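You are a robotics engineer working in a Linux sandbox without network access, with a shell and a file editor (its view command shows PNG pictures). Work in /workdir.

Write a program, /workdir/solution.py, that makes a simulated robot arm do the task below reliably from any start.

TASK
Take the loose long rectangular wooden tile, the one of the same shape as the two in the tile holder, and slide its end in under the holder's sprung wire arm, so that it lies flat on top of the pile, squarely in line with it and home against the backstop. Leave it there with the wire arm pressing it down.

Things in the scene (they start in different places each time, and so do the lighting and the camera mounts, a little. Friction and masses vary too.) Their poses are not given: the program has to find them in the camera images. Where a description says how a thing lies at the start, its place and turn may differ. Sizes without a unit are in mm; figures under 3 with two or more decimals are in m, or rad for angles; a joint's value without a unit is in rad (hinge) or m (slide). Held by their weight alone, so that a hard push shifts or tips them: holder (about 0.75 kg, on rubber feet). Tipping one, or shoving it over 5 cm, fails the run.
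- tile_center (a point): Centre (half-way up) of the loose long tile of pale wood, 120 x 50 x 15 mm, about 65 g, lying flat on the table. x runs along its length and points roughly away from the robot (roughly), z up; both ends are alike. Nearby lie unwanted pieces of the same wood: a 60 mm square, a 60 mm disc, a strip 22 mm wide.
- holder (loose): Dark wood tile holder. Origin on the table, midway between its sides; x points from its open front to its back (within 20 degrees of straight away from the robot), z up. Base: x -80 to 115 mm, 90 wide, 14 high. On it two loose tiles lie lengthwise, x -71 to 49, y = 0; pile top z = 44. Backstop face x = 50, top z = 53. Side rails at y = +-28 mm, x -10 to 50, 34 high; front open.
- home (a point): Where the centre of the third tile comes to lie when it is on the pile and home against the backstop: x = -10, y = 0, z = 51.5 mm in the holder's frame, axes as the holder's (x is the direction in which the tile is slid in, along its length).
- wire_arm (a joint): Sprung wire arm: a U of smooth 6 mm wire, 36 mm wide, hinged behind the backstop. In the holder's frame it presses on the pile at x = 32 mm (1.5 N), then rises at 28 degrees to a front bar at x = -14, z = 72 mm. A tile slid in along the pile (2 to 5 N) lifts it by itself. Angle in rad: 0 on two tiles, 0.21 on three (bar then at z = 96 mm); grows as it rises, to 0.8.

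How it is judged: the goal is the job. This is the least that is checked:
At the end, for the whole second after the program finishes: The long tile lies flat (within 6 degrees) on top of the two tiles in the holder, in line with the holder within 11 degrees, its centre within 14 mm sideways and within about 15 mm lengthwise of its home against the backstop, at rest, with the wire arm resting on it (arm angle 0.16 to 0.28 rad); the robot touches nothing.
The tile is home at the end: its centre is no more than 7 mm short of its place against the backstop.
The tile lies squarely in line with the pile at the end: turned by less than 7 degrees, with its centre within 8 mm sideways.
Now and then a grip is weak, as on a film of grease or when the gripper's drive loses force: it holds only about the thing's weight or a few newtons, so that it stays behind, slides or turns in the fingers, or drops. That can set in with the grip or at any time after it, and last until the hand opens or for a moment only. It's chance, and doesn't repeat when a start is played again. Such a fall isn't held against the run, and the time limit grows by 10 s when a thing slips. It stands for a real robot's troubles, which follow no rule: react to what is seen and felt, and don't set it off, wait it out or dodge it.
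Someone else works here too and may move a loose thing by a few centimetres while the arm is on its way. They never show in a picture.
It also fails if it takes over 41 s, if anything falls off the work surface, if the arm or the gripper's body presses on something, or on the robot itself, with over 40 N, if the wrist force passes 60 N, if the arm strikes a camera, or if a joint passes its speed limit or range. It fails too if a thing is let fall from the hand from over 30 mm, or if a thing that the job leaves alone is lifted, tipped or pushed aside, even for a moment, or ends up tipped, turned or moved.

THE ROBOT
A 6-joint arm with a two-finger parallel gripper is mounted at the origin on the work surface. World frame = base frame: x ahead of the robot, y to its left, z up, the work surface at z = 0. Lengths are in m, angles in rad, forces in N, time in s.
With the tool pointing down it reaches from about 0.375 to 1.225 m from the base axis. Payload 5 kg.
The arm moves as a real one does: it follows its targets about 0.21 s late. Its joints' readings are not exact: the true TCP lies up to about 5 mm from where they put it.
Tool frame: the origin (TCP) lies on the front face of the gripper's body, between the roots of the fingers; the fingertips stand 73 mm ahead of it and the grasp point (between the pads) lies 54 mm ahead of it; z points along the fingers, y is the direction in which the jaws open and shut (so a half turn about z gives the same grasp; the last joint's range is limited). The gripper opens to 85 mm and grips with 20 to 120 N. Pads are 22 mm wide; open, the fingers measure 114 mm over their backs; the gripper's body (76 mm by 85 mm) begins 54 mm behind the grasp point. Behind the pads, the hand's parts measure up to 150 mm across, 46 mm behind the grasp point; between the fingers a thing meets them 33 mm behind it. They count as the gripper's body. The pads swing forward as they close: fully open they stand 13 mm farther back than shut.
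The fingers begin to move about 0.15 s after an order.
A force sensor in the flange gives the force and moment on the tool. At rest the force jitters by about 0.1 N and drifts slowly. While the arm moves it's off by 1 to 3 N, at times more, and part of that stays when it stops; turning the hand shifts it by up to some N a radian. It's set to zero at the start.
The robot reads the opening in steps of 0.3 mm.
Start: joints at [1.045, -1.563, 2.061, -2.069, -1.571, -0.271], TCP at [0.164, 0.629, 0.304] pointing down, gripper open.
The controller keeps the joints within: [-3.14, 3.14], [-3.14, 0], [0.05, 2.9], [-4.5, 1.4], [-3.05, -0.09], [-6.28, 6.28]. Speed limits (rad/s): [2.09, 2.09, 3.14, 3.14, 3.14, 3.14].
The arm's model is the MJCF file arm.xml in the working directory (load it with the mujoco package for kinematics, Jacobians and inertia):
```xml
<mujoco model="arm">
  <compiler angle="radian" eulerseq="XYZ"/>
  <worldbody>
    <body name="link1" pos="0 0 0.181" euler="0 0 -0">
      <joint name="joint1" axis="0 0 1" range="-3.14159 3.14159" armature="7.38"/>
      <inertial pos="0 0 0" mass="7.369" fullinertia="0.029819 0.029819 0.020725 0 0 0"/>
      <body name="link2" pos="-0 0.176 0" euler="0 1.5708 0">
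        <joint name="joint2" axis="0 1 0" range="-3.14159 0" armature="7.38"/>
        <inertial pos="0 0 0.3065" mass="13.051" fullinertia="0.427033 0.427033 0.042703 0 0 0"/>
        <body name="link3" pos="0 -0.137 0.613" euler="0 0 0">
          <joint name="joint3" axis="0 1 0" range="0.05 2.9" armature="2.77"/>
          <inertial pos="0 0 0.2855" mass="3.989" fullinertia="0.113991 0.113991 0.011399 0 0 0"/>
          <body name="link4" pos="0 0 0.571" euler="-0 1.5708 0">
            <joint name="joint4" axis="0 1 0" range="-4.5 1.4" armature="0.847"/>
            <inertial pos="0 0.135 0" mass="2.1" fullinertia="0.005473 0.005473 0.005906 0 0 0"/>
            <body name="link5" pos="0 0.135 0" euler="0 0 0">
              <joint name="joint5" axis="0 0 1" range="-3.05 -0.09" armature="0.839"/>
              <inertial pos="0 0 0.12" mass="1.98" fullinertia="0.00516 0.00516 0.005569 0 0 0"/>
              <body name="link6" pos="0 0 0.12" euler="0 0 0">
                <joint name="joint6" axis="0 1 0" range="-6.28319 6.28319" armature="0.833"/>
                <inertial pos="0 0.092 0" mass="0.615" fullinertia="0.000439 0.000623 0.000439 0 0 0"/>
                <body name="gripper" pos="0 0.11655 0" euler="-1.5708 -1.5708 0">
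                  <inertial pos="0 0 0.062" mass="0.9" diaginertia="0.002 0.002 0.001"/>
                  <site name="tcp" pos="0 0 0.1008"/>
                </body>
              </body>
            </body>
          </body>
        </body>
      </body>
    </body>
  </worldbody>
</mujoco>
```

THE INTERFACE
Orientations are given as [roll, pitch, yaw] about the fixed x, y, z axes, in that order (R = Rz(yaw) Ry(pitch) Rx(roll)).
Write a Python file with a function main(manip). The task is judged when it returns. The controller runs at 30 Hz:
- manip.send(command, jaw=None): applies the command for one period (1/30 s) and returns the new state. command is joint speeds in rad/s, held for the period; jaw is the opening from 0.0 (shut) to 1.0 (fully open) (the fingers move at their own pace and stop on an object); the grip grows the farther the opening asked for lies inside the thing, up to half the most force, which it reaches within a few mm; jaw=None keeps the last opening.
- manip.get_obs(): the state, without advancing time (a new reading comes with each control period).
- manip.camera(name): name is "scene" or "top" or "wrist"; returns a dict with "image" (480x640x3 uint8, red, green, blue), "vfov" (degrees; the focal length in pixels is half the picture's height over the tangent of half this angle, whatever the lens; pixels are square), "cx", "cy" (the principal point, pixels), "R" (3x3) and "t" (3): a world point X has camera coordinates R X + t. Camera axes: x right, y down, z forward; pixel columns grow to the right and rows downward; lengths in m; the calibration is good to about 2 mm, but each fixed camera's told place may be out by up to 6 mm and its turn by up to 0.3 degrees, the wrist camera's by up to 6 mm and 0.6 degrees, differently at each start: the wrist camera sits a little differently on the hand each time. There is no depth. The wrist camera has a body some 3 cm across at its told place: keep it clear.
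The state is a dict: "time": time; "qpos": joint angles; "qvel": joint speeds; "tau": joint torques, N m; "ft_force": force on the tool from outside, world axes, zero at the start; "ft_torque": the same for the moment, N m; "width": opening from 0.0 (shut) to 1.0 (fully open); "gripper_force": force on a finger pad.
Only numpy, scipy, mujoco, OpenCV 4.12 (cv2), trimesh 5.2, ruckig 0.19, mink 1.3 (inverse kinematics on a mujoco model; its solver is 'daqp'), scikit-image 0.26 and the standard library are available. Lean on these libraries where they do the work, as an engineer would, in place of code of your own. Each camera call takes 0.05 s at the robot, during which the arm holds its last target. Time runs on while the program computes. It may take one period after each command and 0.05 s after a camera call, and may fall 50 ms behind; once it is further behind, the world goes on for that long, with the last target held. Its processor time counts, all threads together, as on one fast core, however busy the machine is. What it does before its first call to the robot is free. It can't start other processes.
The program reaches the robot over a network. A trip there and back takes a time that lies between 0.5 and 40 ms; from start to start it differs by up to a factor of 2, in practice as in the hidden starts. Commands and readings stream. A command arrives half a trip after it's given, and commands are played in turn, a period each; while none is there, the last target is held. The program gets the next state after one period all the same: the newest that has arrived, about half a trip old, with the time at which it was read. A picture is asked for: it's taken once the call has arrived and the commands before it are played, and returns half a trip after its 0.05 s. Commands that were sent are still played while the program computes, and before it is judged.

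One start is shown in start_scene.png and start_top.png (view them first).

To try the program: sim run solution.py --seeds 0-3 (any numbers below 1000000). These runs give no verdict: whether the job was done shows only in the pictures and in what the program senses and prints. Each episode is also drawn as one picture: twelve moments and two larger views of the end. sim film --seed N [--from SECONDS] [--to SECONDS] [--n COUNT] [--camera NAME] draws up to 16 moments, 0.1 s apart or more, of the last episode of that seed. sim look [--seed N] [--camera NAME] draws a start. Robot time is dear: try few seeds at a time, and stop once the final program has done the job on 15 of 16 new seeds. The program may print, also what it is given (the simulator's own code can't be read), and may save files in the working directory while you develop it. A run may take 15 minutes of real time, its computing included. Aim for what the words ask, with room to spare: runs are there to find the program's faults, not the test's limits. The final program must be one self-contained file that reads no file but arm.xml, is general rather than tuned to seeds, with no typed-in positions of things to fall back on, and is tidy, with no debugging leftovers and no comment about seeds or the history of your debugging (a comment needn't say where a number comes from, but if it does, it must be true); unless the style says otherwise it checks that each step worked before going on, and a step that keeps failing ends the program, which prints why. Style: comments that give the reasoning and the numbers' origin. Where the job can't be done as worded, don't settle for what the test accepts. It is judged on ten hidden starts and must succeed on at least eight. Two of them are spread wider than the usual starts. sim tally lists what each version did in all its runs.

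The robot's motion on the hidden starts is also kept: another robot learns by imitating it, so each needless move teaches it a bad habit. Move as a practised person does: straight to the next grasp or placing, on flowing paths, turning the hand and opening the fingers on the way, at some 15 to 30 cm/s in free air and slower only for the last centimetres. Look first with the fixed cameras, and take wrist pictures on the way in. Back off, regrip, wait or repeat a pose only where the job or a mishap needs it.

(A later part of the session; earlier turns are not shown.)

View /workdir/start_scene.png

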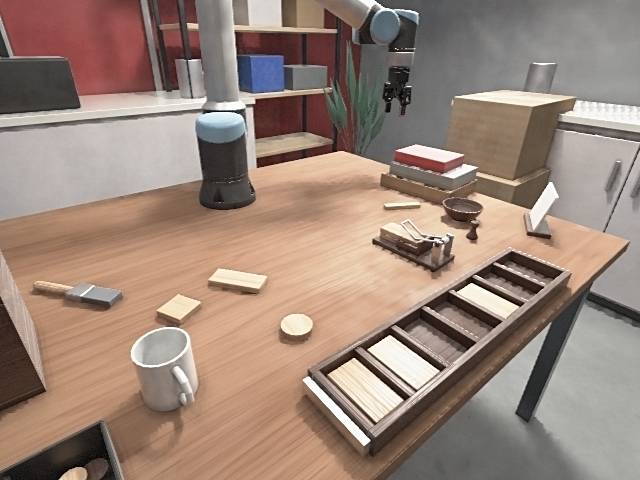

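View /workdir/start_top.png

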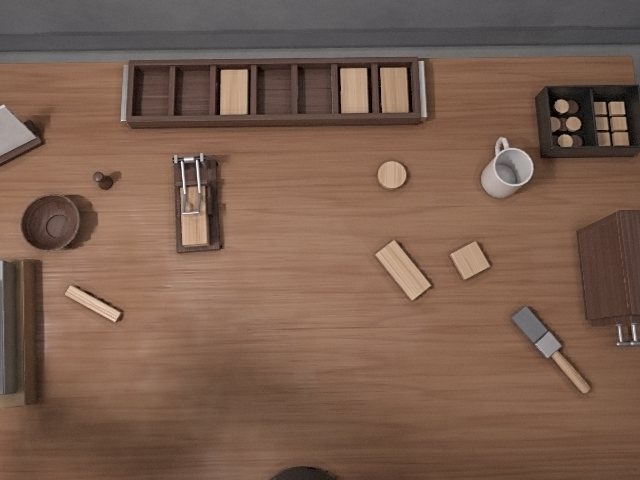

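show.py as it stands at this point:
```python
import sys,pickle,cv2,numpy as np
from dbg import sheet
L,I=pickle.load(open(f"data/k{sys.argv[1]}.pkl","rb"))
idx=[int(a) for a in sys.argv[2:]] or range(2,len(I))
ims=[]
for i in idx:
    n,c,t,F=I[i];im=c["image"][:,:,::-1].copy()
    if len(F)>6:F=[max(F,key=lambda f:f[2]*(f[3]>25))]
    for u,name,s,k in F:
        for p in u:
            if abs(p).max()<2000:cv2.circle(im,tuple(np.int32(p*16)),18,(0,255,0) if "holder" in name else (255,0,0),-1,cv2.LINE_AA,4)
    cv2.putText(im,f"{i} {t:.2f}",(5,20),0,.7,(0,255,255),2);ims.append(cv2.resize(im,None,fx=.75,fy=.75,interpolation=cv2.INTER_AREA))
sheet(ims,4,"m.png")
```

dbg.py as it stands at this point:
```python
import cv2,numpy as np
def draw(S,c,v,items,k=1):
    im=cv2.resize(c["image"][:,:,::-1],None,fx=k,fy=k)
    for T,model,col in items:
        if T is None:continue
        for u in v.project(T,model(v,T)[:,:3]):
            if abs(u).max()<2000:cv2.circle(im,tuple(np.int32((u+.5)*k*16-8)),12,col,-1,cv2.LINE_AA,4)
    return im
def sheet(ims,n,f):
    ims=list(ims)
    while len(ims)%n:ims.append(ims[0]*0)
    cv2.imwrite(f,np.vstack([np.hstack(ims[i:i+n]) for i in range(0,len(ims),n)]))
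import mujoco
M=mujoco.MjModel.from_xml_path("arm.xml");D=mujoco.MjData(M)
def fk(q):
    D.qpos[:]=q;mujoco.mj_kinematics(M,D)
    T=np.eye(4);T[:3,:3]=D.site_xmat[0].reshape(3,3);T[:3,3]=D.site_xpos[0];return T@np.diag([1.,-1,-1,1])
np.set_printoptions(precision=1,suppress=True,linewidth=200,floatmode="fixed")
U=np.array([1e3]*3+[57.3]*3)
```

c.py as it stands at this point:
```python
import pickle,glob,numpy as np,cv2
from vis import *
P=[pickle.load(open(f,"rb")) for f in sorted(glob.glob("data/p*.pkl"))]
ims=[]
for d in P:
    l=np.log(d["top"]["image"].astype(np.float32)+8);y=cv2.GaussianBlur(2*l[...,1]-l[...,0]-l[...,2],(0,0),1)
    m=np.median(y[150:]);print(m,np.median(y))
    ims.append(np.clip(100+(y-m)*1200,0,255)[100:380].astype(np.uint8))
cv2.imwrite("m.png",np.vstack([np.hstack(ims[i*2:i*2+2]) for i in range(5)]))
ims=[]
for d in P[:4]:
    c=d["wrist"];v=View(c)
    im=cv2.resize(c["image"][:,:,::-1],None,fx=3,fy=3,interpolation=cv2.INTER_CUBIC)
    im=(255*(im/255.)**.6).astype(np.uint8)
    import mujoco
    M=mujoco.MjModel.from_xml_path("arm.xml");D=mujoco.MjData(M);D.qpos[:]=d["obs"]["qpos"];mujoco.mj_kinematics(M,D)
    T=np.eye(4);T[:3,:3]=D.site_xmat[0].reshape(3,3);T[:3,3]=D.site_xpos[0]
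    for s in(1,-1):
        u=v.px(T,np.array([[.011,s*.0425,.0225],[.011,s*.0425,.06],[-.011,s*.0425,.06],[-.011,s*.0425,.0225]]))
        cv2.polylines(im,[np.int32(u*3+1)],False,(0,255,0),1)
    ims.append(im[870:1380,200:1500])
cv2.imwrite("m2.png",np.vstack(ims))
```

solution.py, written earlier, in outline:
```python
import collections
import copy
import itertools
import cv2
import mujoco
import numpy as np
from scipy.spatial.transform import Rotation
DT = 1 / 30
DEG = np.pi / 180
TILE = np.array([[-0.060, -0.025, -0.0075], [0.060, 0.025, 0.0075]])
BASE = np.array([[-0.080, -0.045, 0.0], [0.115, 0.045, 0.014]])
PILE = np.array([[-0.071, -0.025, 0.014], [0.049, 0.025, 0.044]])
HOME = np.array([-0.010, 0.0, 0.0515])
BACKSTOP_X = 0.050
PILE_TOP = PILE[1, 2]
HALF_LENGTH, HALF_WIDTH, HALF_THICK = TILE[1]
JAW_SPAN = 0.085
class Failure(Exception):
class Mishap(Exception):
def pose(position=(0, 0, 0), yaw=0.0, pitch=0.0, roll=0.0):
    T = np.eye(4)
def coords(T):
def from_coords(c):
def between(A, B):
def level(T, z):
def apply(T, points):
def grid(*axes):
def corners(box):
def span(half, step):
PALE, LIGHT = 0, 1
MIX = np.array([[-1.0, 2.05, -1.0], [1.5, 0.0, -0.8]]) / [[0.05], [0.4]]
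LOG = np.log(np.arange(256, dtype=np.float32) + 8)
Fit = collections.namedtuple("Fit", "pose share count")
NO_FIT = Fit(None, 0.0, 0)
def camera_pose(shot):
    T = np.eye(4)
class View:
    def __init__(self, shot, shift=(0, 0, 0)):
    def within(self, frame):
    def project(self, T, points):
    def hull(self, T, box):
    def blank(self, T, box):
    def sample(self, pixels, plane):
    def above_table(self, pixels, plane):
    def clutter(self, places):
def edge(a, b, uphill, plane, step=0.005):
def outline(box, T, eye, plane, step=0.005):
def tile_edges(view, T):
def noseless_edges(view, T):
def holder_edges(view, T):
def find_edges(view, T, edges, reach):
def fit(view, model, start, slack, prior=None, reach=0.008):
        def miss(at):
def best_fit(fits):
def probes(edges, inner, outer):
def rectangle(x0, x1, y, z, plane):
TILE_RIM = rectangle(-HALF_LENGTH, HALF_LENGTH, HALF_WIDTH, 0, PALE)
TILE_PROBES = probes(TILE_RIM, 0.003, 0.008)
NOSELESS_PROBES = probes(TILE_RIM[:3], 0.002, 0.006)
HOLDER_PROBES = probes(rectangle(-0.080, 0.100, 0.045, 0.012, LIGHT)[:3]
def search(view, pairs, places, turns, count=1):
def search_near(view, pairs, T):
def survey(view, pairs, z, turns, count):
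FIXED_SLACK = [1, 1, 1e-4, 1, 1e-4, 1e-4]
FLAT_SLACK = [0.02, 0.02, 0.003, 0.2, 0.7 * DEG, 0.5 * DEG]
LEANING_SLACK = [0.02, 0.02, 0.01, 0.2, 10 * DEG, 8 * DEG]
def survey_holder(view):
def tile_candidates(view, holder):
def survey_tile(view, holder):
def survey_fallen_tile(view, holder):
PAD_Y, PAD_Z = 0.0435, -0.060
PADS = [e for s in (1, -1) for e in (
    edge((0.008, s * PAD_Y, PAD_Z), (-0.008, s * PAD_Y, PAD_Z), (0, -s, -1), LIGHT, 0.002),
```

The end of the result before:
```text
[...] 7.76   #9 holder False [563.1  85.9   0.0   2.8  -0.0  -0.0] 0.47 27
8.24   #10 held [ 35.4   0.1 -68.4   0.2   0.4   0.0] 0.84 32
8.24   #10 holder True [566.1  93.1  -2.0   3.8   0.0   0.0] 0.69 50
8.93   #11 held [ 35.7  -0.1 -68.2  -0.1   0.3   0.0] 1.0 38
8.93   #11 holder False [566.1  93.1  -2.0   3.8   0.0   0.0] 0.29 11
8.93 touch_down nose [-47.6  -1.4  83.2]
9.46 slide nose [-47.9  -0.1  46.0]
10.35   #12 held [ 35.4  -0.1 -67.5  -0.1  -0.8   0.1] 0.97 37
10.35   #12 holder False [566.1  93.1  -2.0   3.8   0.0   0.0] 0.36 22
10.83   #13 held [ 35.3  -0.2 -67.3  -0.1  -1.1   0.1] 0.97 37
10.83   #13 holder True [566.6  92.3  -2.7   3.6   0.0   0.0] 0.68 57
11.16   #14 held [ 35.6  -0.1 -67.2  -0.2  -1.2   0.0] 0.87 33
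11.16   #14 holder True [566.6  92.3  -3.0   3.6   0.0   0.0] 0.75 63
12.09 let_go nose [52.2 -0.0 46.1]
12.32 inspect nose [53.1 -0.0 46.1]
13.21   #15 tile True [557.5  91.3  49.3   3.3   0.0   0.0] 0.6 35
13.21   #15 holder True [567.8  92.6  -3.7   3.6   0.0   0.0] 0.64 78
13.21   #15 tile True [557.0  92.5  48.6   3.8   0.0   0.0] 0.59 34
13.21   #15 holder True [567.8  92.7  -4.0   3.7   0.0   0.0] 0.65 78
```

```bash
cd /workdir; python show.py 5246; cat > log.py <<'E'
import sys,pickle,numpy as np
from dbg import fk
np.set_printoptions(precision=1,suppress=True,linewidth=200,floatmode="fixed")
L,I=pickle.load(open(f"data/k{sys.argv[1]}.pkl","rb"));a,b,k=float(sys.argv[2]),float(sys.argv[3]),int(sys.argv[4])
P=np.array([fk(o["qpos"])[:3,3] for o,_,_ in L])
for i,(o,c,j) in enumerate(L):
    if a<o["time"]<b and i%k==0 and i:
        v=(fk(o["qpos"]+1e-3*o["qvel"])[:3,3]-P[i])*1e6
        print("%.2f"%o["time"],P[i]*1e3,"v %3.0f"%np.linalg.norm(v),o["ft_force"],"%.2f"%o["ft_torque"][1],"%.1f %.0f"%(o["width"]*85,o["gripper_force"]))
E
python log.py 5246 2.9 14 2
```

View /workdir/m.png

View /workdir/pics/film_13_3.png

```text
2.97 [429.0  76.3 301.4] v 283 [ 0.6 -0.7 -1.0] 0.01 68.1 0
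3.03 [435.3  58.7 298.6] v 286 [-0.3 -0.6 -0.3] -0.01 68.1 0
3.10 [441.6  40.9 294.4] v 292 [-1.4 -0.6  0.1] -0.01 68.1 0
3.17 [447.8  23.1 288.7] v 299 [-0.0  0.1 -0.1] 0.00 68.1 0
3.23 [453.9   5.3 281.7] v 306 [-0.0 -0.9 -0.0] 0.00 68.1 0
3.30 [459.9 -12.7 273.5] v 311 [ 0.6 -0.7 -0.2] -0.00 68.1 0
3.37 [465.7 -30.7 264.6] v 315 [-0.5 -0.8 -1.0] 0.00 68.1 0
3.43 [471.5 -48.7 255.2] v 317 [-1.0 -0.2  0.4] -0.00 68.1 0
3.50 [477.1 -66.8 245.5] v 320 [-0.3 -1.0 -0.4] -0.01 68.1 0
3.57 [482.7 -84.9 235.8] v 321 [-0.9  0.1  0.5] 0.00 68.1 0
3.68 [ 492.4 -117.6  218.0] v 311 [ 0.8 -0.0  0.6] 0.01 68.1 0
3.75 [ 497.7 -136.0  208.1] v 332 [-0.2  0.2 -0.0] -0.01 68.1 0
3.82 [ 503.0 -154.9  197.8] v 330 [ 1.8 -0.1  0.3] -0.00 68.1 0
3.88 [ 508.0 -173.4  187.6] v 319 [ 0.2 -0.2 -0.0] -0.02 68.1 0
3.95 [ 512.6 -190.7  177.6] v 298 [ 0.6 -0.5 -0.1] -0.02 68.1 0
4.02 [ 516.6 -206.5  167.9] v 269 [ 1.3 -1.9 -0.4] -0.03 68.1 0
4.14 [ 522.3 -230.0  151.5] v 182 [ 0.9 -1.5 -1.4] -0.03 68.1 0
4.21 [ 524.2 -238.2  144.8] v 139 [ 1.3 -1.1 -0.5] -0.04 68.1 0
4.28 [ 525.3 -243.6  139.4] v  91 [ 1.1 -1.6 -0.7] -0.03 68.1 0
4.34 [ 525.8 -246.2  135.7] v  50 [ 0.0 -2.1 -0.6] -0.03 68.1 0
4.41 [ 525.6 -246.0  133.1] v  34 [ 0.2 -1.3 -0.5] -0.03 68.1 0
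4.47 [ 524.7 -243.9  131.6] v  47 [ 0.3 -1.1  0.1] -0.02 68.1 0
4.54 [ 523.6 -240.5  131.0] v  60 [-0.1 -1.0 -0.6] -0.01 68.1 0
4.61 [ 522.3 -236.5  130.8] v  65 [ 0.6 -0.9 -0.2] 0.00 68.1 0
4.72 [ 520.3 -230.1  130.7] v  44 [ 0.2 -0.5 -0.6] 0.03 68.1 0
4.79 [ 519.5 -227.8  130.7] v  30 [ 0.2 -0.7 -0.3] 0.02 68.1 0
4.86 [ 519.1 -226.4  130.4] v  17 [ 0.2 -0.5 -0.0] 0.01 68.1 0
4.92 [ 518.9 -225.6  129.5] v  21 [ 0.4 -0.8 -0.5] 0.01 68.1 0
4.99 [ 518.8 -225.2  127.7] v  36 [-0.4 -0.9 -0.2] 0.01 68.1 0
5.11 [ 518.8 -225.0  121.4] v  73 [ 0.5 -1.7 -0.1] -0.01 68.1 0
5.17 [ 518.8 -224.9  116.4] v  83 [ 0.3 -1.2 -0.1] 0.00 68.1 0
5.24 [ 518.8 -224.9  110.3] v  99 [ 0.6 -1.1  0.7] -0.00 68.1 0
5.31 [ 518.8 -224.9  103.6] v 100 [ 0.8 -1.1 -0.2] -0.00 68.1 0
5.38 [ 518.8 -224.8   97.0] v  96 [ 0.6 -1.1 -0.3] 0.00 68.1 0
5.44 [ 518.8 -224.8   91.0] v  85 [ 0.6 -0.8  0.2] -0.00 68.1 0
5.51 [ 518.7 -224.7   85.8] v  68 [ 0.3 -1.0 -1.2] -0.00 68.1 0
5.58 [ 518.7 -224.7   81.9] v  51 [ 0.5 -0.7 -0.3] -0.00 68.1 0
5.64 [ 518.7 -224.6   79.2] v  32 [ 0.6 -1.2 -0.6] -0.01 68.1 0
5.71 [ 518.6 -224.6   77.5] v  20 [ 0.5 -0.5  0.3] -0.01 68.1 0
5.78 [ 518.7 -224.6   76.5] v  12 [ 1.0 -1.0 -0.1] -0.00 68.1 0
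5.84 [ 518.7 -224.6   75.9] v   6 [ 0.5 -1.2 -0.0] -0.01 68.1 0
5.91 [ 518.7 -224.7   75.7] v   5 [ 0.4 -0.8 -0.2] 0.01 68.1 0
5.97 [ 518.7 -224.6   75.5] v   2 [ 0.9 -0.9 -0.3] -0.00 64.0 0
6.04 [ 518.7 -224.7   75.4] v   1 [ 0.5 -0.9 -0.1] -0.01 58.5 0
6.11 [ 518.7 -224.6   75.4] v   1 [ 0.4 -0.7  0.0] -0.01 53.1 0
6.17 [ 518.8 -224.8   75.5] v  32 [-4.8  2.8 31.6] 1.46 48.3 55
6.30 [ 519.1 -225.0   75.8] v   2 [-0.3 -0.3  9.3] 0.33 48.0 61
6.37 [ 519.1 -224.9   75.8] v   1 [ 0.4 -0.7  7.3] 0.10 48.0 61
6.43 [ 519.0 -224.9   75.9] v   6 [ 0.8 -1.0  0.0] -0.06 48.0 62
6.50 [ 518.7 -224.6   76.4] v  18 [ 0.3 -0.4 -1.4] 0.03 48.0 62
6.57 [ 518.6 -224.6   78.3] v  40 [ 0.2 -0.2 -1.4] 0.03 48.0 62
6.63 [ 518.6 -224.5   81.8] v  67 [ 0.9  0.2 -2.0] 0.03 48.0 62
6.70 [ 518.6 -224.6   87.4] v  99 [ 0.1 -0.3 -2.4] 0.03 48.0 62
6.77 [ 518.6 -224.6   95.0] v 131 [ 0.8 -0.0 -2.2] 0.03 48.0 62
6.88 [ 518.8 -224.7  113.7] v 183 [ 0.2 -0.7 -1.9] 0.04 48.0 62
6.95 [ 519.0 -224.9  125.5] v 185 [ 0.1 -0.5 -2.6] 0.03 48.0 62
7.02 [ 519.0 -224.7  138.0] v 188 [ 0.9 -1.6 -1.1] 0.01 48.0 62
7.08 [ 518.8 -223.8  150.1] v 175 [ 1.0 -1.4 -1.1] 0.01 48.0 62
7.15 [ 518.1 -221.7  160.8] v 155 [ 1.6 -1.3 -2.0] -0.01 48.0 62
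7.22 [ 516.9 -217.5  169.7] v 143 [ 0.9 -2.1 -1.7] -0.02 48.0 62
7.33 [ 512.6 -203.6  180.0] v 159 [-0.3 -3.0 -0.3] -0.01 48.0 62
7.40 [ 509.1 -192.4  183.2] v 206 [ 0.6 -2.1 -1.4] -0.03 48.0 62
7.47 [ 504.8 -178.2  185.1] v 239 [ 1.2 -1.5 -0.6] -0.02 48.0 62
7.53 [ 500.0 -162.4  186.1] v 256 [ 2.2 -2.2 -1.2] -0.01 48.0 62
7.60 [ 494.9 -145.7  186.7] v 268 [ 0.2 -1.8 -0.8] -0.01 48.0 62
7.67 [ 489.6 -128.5  186.9] v 274 [-0.1 -2.2 -0.6] -0.02 48.0 62
7.79 [479.1 -94.5 187.2] v 280 [-0.6 -0.9 -0.7] 0.03 48.0 62
7.86 [473.8 -77.7 187.2] v 270 [-0.1 -3.1 -1.1] -0.04 48.0 62
7.92 [468.4 -60.1 187.2] v 281 [-0.2 -1.7 -0.1] -0.04 48.0 62
7.99 [462.8 -42.1 187.2] v 281 [-0.8 -1.6 -1.0] -0.03 48.0 62
8.06 [457.3 -24.2 187.1] v 280 [ 0.7 -2.1 -1.2] -0.04 48.0 62
8.12 [451.8  -6.5 187.1] v 275 [ 0.5 -2.1 -0.6] -0.03 48.0 62
8.19 [446.4  10.7 187.1] v 263 [-0.1 -2.4 -1.5] -0.04 48.0 62
8.31 [437.6  38.0 187.0] v 211 [-0.3 -1.3 -0.6] -0.02 48.0 62
8.38 [433.6  50.5 186.9] v 180 [ 0.2 -1.6 -0.9] -0.03 48.0 62
8.44 [430.3  60.7 186.7] v 140 [ 0.1 -0.9 -0.8] -0.02 48.0 62
8.51 [428.2  68.4 185.8] v 104 [ 0.4 -1.4 -1.0] -0.03 48.0 62
8.57 [427.0  73.9 184.0] v  77 [ 0.8 -1.3 -0.9] -0.04 48.0 62
8.64 [426.6  77.7 181.1] v  70 [-0.2 -1.1 -0.6] -0.06 48.0 62
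8.71 [426.6  80.2 176.9] v  78 [ 0.3 -1.2 -0.6] -0.08 48.0 62
8.78 [426.8  81.8 171.5] v  93 [ 0.0 -1.0 -0.7] -0.09 48.0 62
8.84 [426.9  82.7 165.0] v 102 [-0.3 -1.2 -0.8] -0.09 48.0 62
8.96 [426.9  83.4 152.5] v 105 [ 1.0 -1.6 -1.5] -0.11 48.0 62
9.03 [426.9  83.6 146.1] v  93 [ 0.7 -1.2 -1.2] -0.10 48.0 62
9.09 [426.9  83.7 140.3] v  80 [ 0.2 -1.4 -1.2] -0.08 48.0 62
9.16 [426.8  83.8 135.5] v  66 [ 0.2 -1.7 -1.2] -0.09 48.0 62
9.22 [426.8  83.8 131.7] v  48 [ 0.2 -1.4 -1.2] -0.09 48.0 62
9.29 [426.6  83.8 128.8] v  36 [-0.2 -1.6 -0.9] -0.09 48.0 62
9.36 [426.6  83.8 126.7] v  27 [-0.2 -1.5 -0.9] -0.09 48.0 62
9.43 [426.6  83.8 125.0] v  23 [-0.6 -1.6  0.6] -0.10 48.0 62
9.49 [426.6  83.8 123.7] v  20 [-0.7 -1.8  3.3] -0.15 48.0 62
9.56 [426.7  83.8 122.8] v   3 [-0.8 -2.0  4.9] -0.18 48.0 62
9.62 [426.8  83.8 122.9] v   5 [-0.7 -1.4  4.6] -0.18 48.0 62
9.69 [427.0  83.8 123.1] v   8 [-0.9 -1.6  4.1] -0.15 48.0 62
9.76 [427.5  83.9 123.3] v  11 [-0.9 -1.6  4.0] -0.12 48.0 62
9.82 [428.7  83.9 123.4] v  23 [-1.1 -1.6  3.3] -0.11 48.0 62
9.89 [430.5  84.1 123.4] v  36 [-1.2 -1.9  3.3] -0.11 48.0 62
9.96 [433.1  84.3 123.5] v  47 [-1.5 -1.7  2.9] -0.10 48.0 62
10.03 [436.5  84.4 123.5] v  54 [-1.2 -1.1  2.5] -0.13 48.0 62
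10.09 [440.3  84.7 123.5] v  60 [-1.0 -1.4  2.4] -0.13 48.0 62
10.16 [444.6  84.9 123.6] v  65 [-0.9 -1.8  2.5] -0.14 48.0 62
10.22 [449.0  85.3 123.6] v  68 [-0.7 -1.9  2.7] -0.14 48.0 62
10.29 [453.5  85.6 123.6] v  69 [-0.9 -2.4  2.8] -0.14 48.0 62
10.42 [462.3  86.1 123.6] v  63 [-1.8 -1.8  2.0] -0.13 48.0 62
10.48 [466.8  86.4 123.5] v  68 [-1.8 -1.7  2.3] -0.12 48.0 62
10.55 [471.5  86.8 123.6] v  72 [-1.0 -1.3  2.4] -0.13 48.0 62
10.62 [476.1  87.1 123.6] v  71 [-1.3 -2.3  2.0] -0.14 48.0 62
10.68 [480.8  87.4 123.6] v  68 [-2.9 -2.0  1.8] 0.33 48.0 62
10.75 [485.4  87.7 123.5] v  69 [-2.5 -1.7  2.1] 0.39 48.0 62
10.87 [493.6  88.3 123.4] v  67 [-3.2 -1.9  2.6] 0.52 48.0 62
10.93 [497.8  88.6 123.4] v  61 [-4.1 -1.9  3.2] 0.71 48.0 62
11.00 [501.9  88.8 123.4] v  58 [-4.0 -2.1  2.8] 0.87 48.0 62
11.07 [505.4  89.1 123.3] v  51 [-4.3 -1.5  2.7] 0.76 48.0 62
11.19 [511.0  89.2 123.5] v  34 [-1.9 -0.9  2.8] 0.16 48.0 62
11.26 [512.9  89.2 123.5] v  26 [-2.3 -1.6  2.3] 0.19 48.0 62
11.32 [514.4  89.2 123.4] v  22 [-2.3 -1.8  1.9] 0.17 48.0 62
11.39 [515.8  89.2 123.4] v  18 [-2.4 -1.9  2.6] 0.18 48.0 62
11.46 [517.0  89.2 123.5] v  17 [-2.5 -1.8  2.1] 0.19 48.0 62
11.53 [518.1  89.3 123.5] v  16 [-2.4 -1.6  2.2] 0.19 48.0 62
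11.59 [519.2  89.4 123.4] v  16 [-2.6 -1.7  2.3] 0.19 48.0 62
11.66 [520.2  89.4 123.4] v  16 [-2.3 -1.7  2.6] 0.18 48.0 62
11.72 [521.3  89.5 123.4] v  15 [-2.5 -1.7  2.5] 0.18 48.0 62
11.79 [522.3  89.5 123.5] v  16 [-2.5 -1.9  2.3] 0.18 48.0 62
11.86 [523.3  89.6 123.4] v  16 [-2.2 -1.7  1.8] 0.18 48.0 62
11.93 [524.4  89.7 123.4] v  14 [-2.0 -1.4  2.2] 0.18 48.0 62
11.99 [525.4  89.7 123.4] v  18 [-1.9 -1.5  2.0] 0.16 48.0 62
12.06 [526.4  89.8 123.4] v  14 [-2.1 -1.7  2.3] 0.12 48.0 62
12.12 [527.3  89.9 123.4] v  12 [-5.6 -2.1  2.6] 1.08 48.0 62
12.19 [527.9  90.0 123.3] v   2 [-4.8 -1.8  3.0] 0.96 48.0 62
12.26 [527.9  90.0 123.3] v   4 [-3.2 -2.0  0.9] 0.71 49.4 12
12.32 [527.9  89.9 123.4] v   2 [ 0.1 -1.6 -0.7] -0.09 58.5 0
12.39 [527.8  89.9 123.4] v   2 [-0.1 -1.4 -0.5] -0.10 67.4 0
12.46 [527.7  89.9 123.4] v   3 [-0.1 -1.8 -0.7] -0.09 68.1 0
12.53 [527.6  89.9 123.6] v   8 [-0.4 -1.4 -0.9] -0.09 68.1 0
12.59 [527.6  89.9 124.6] v  21 [-0.1 -1.1 -1.8] -0.09 68.1 0
12.66 [527.6  89.9 126.8] v  45 [-0.0 -1.7 -1.5] -0.10 68.1 0
12.72 [527.5  89.9 130.6] v  70 [ 0.3 -1.2 -1.5] -0.09 68.1 0
12.79 [527.6  89.9 136.3] v 100 [ 0.0 -1.3 -0.9] -0.10 68.1 0
12.86 [527.7  89.9 143.7] v 121 [-0.1 -1.3 -1.8] -0.09 68.1 0
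12.93 [527.8  89.9 152.3] v 135 [ 0.8 -1.5 -1.9] -0.10 68.1 0
12.99 [527.9  89.9 161.4] v 135 [ 0.2 -1.1 -0.8] -0.09 68.1 0
13.06 [528.0  89.9 170.0] v 122 [ 0.2 -1.7 -0.4] -0.09 68.1 0
13.12 [528.0  89.8 177.6] v 102 [-0.3 -2.3  0.1] -0.09 68.1 0
13.24 [527.9  89.9 186.8] v  55 [-0.2 -1.9 -0.5] -0.09 68.1 0
13.31 [527.9  89.9 189.7] v  33 [-0.2 -1.3 -0.5] -0.08 68.1 0
13.38 [527.8  89.9 191.4] v  19 [ 0.8 -1.5 -0.6] -0.09 68.1 0
13.44 [527.7  89.9 192.3] v  10 [ 0.4 -1.4 -1.0] -0.10 68.1 0
```

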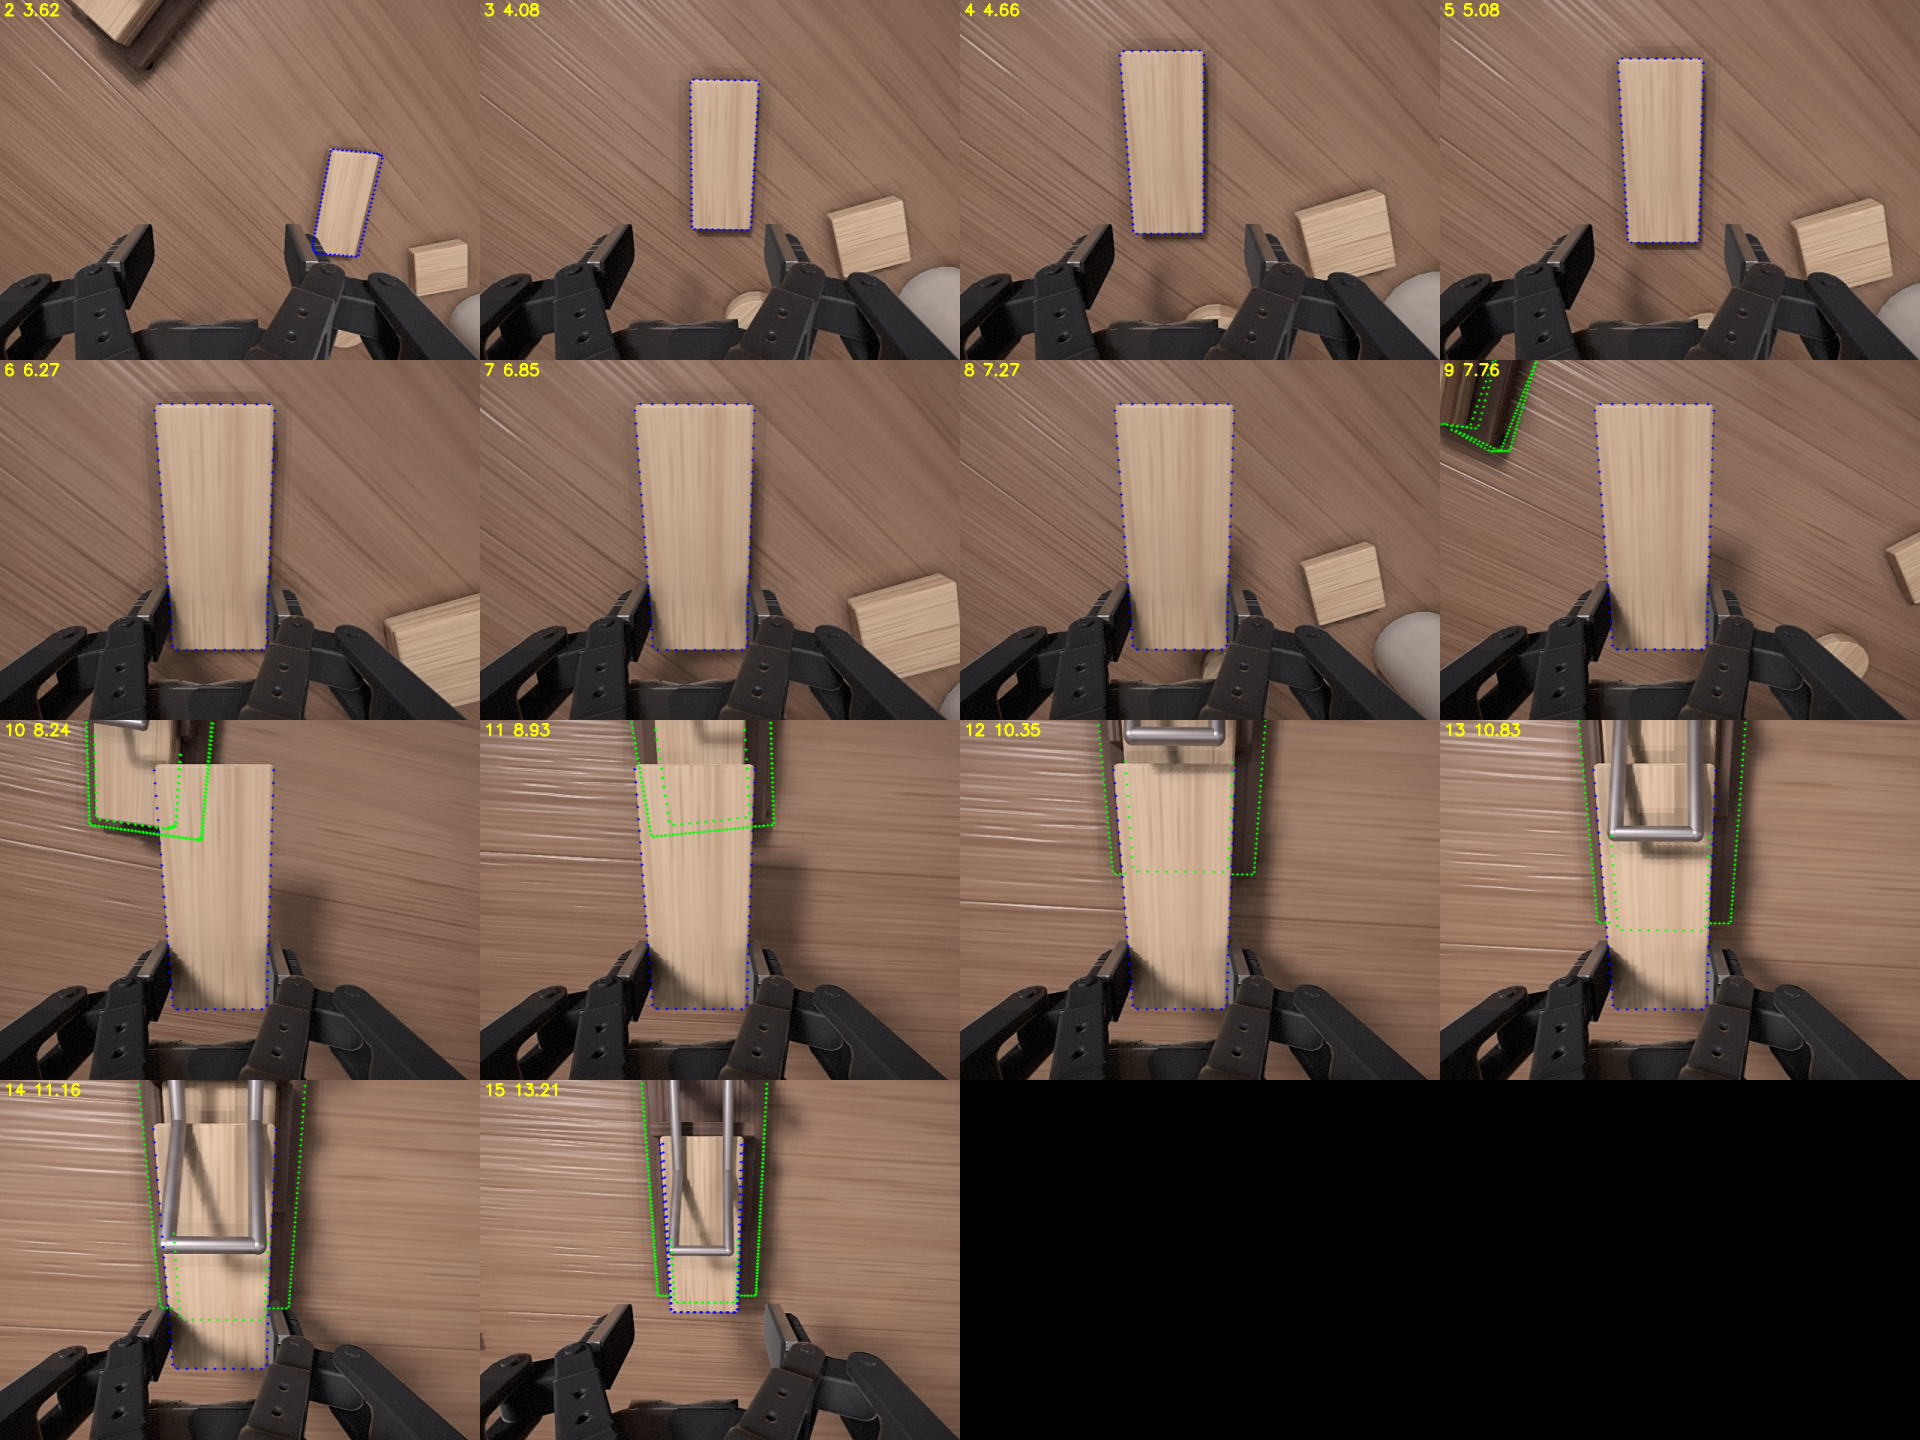

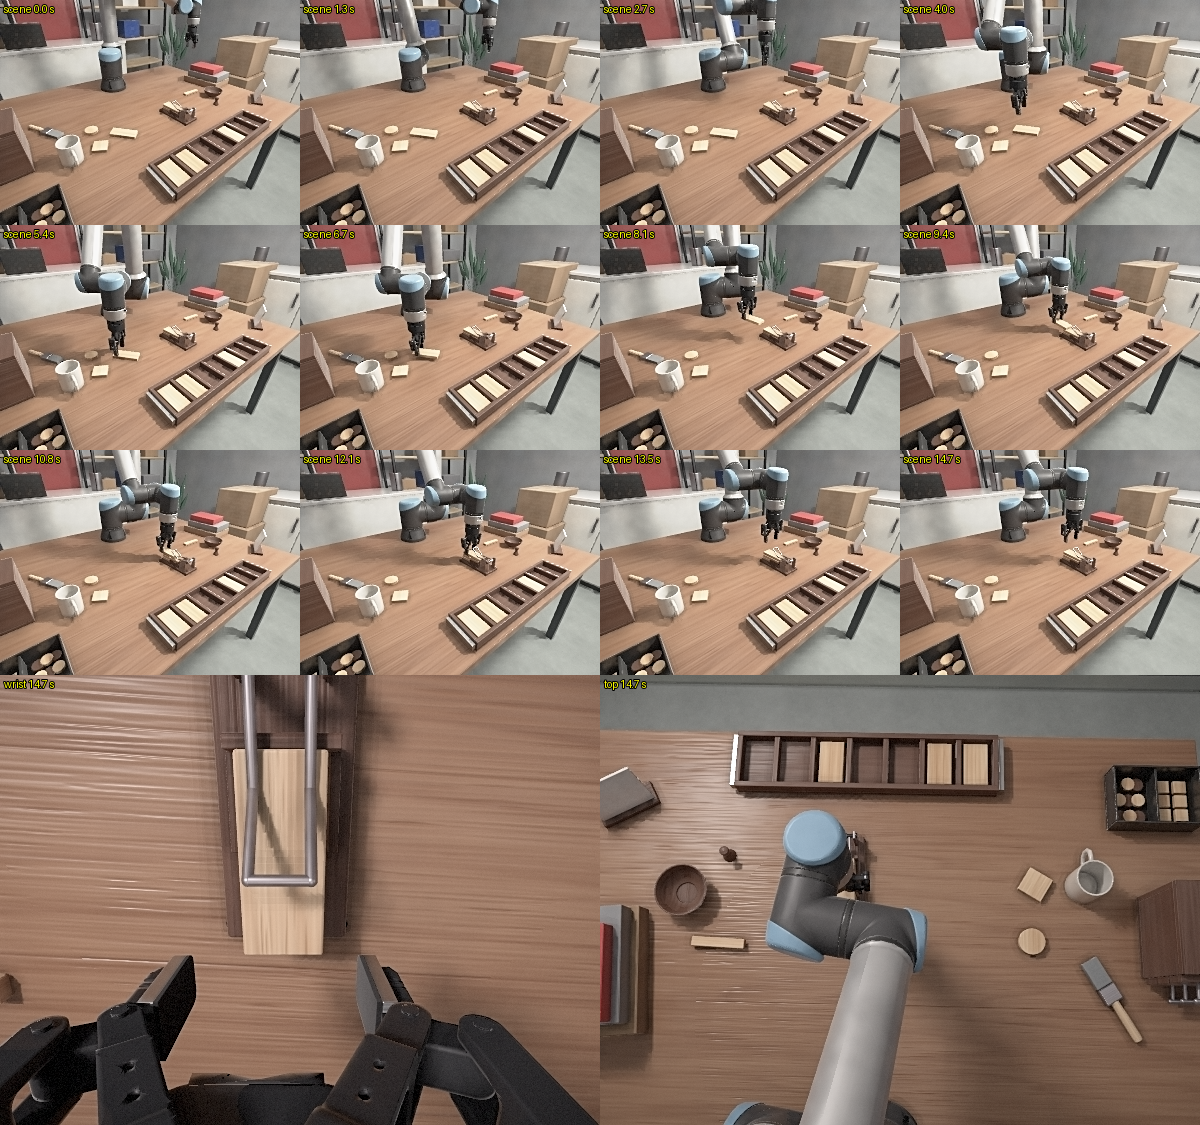

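```bash
cd /workdir; cat > c.py <<'E'
import pickle,numpy as np,cv2
from solution import *
from dbg import sheet
L,I=pickle.load(open("data/k5246.pkl","rb"));L2,I2,_,_=pickle.load(open("data/r448.pkl","rb"))
ims=[]
for c in (I[11][1],I[12][1],I[15][1],I2[22][2]):
    v=View(c);ims.append(c["image"][:300,120:520,::-1])
    for p in(0,1):
        x=v.planes[...,p];x=np.uint8(np.clip(128+(x-np.median(x))*60,0,255));ims.append(cv2.cvtColor(x,cv2.COLOR_GRAY2BGR)[:300,120:520])
sheet([cv2.resize(i,None,fx=1.5,fy=1.5) for i in ims],3,"m.png")
E
python c.py; sim run dev.py --seeds 0-2,6; ls -t data | head -8
```

View /workdir/m.png

```text
seed 0: ran (13.79 s, 0.07 s of it while the program computed)
  peaks (forces smoothed over 0.04 s; joint_speed as a share of its limit): {'wrist_N': 15.8, 'joint_speed': 0.32}
  printed:
    The tile is home: 1.1 mm short of the backstop, 0.0 mm sideways, turned 0.2 degrees.
    key 86125 mount [ 4.1  1.3 -1.0]
seed 1: ran (14.63 s, 0.05 s of it while the program computed)
  peaks (forces smoothed over 0.04 s; joint_speed as a share of its limit): {'wrist_N': 17.82, 'joint_speed': 0.42}
  printed:
    The tile is home: 0.9 mm short of the backstop, 0.2 mm sideways, turned 0.1 degrees.
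    key 79732 mount [ 4.8 -4.5 -0.0]
seed 2: ran (15.31 s)
  peaks (forces smoothed over 0.04 s; joint_speed as a share of its limit): {'wrist_N': 12.95, 'joint_speed': 0.32}; upsets: ['tile was moved 19 mm at 4.0 s']
  printed:
    The tile is home: 1.0 mm short of the backstop, 1.0 mm sideways, turned 0.3 degrees.
    key 73048 mount [6.5 0.5 1.8]
seed 6: ran (13.79 s)
  peaks (forces smoothed over 0.04 s; joint_speed as a share of its limit): {'wrist_N': 15.43, 'joint_speed': 0.33}
  printed:
    The tile is home: 0.2 mm short of the backstop, -0.0 mm sideways, turned 0.1 degrees.
    key 34894 mount [ 2.4  1.3 -3.1]
seed 0 drawn, picture: /workdir/pics/film_17_0.png
seed 1 drawn, picture: /workdir/pics/film_17_1.png
seed 2 drawn, picture: /workdir/pics/film_17_2.png
seed 6 drawn, picture: /workdir/pics/film_17_6.png
4 run
k73048.pkl
k73048.txt
k79732.pkl
k79732.txt
k34894.pkl
k86125.pkl
k34894.txt
k86125.txt
```

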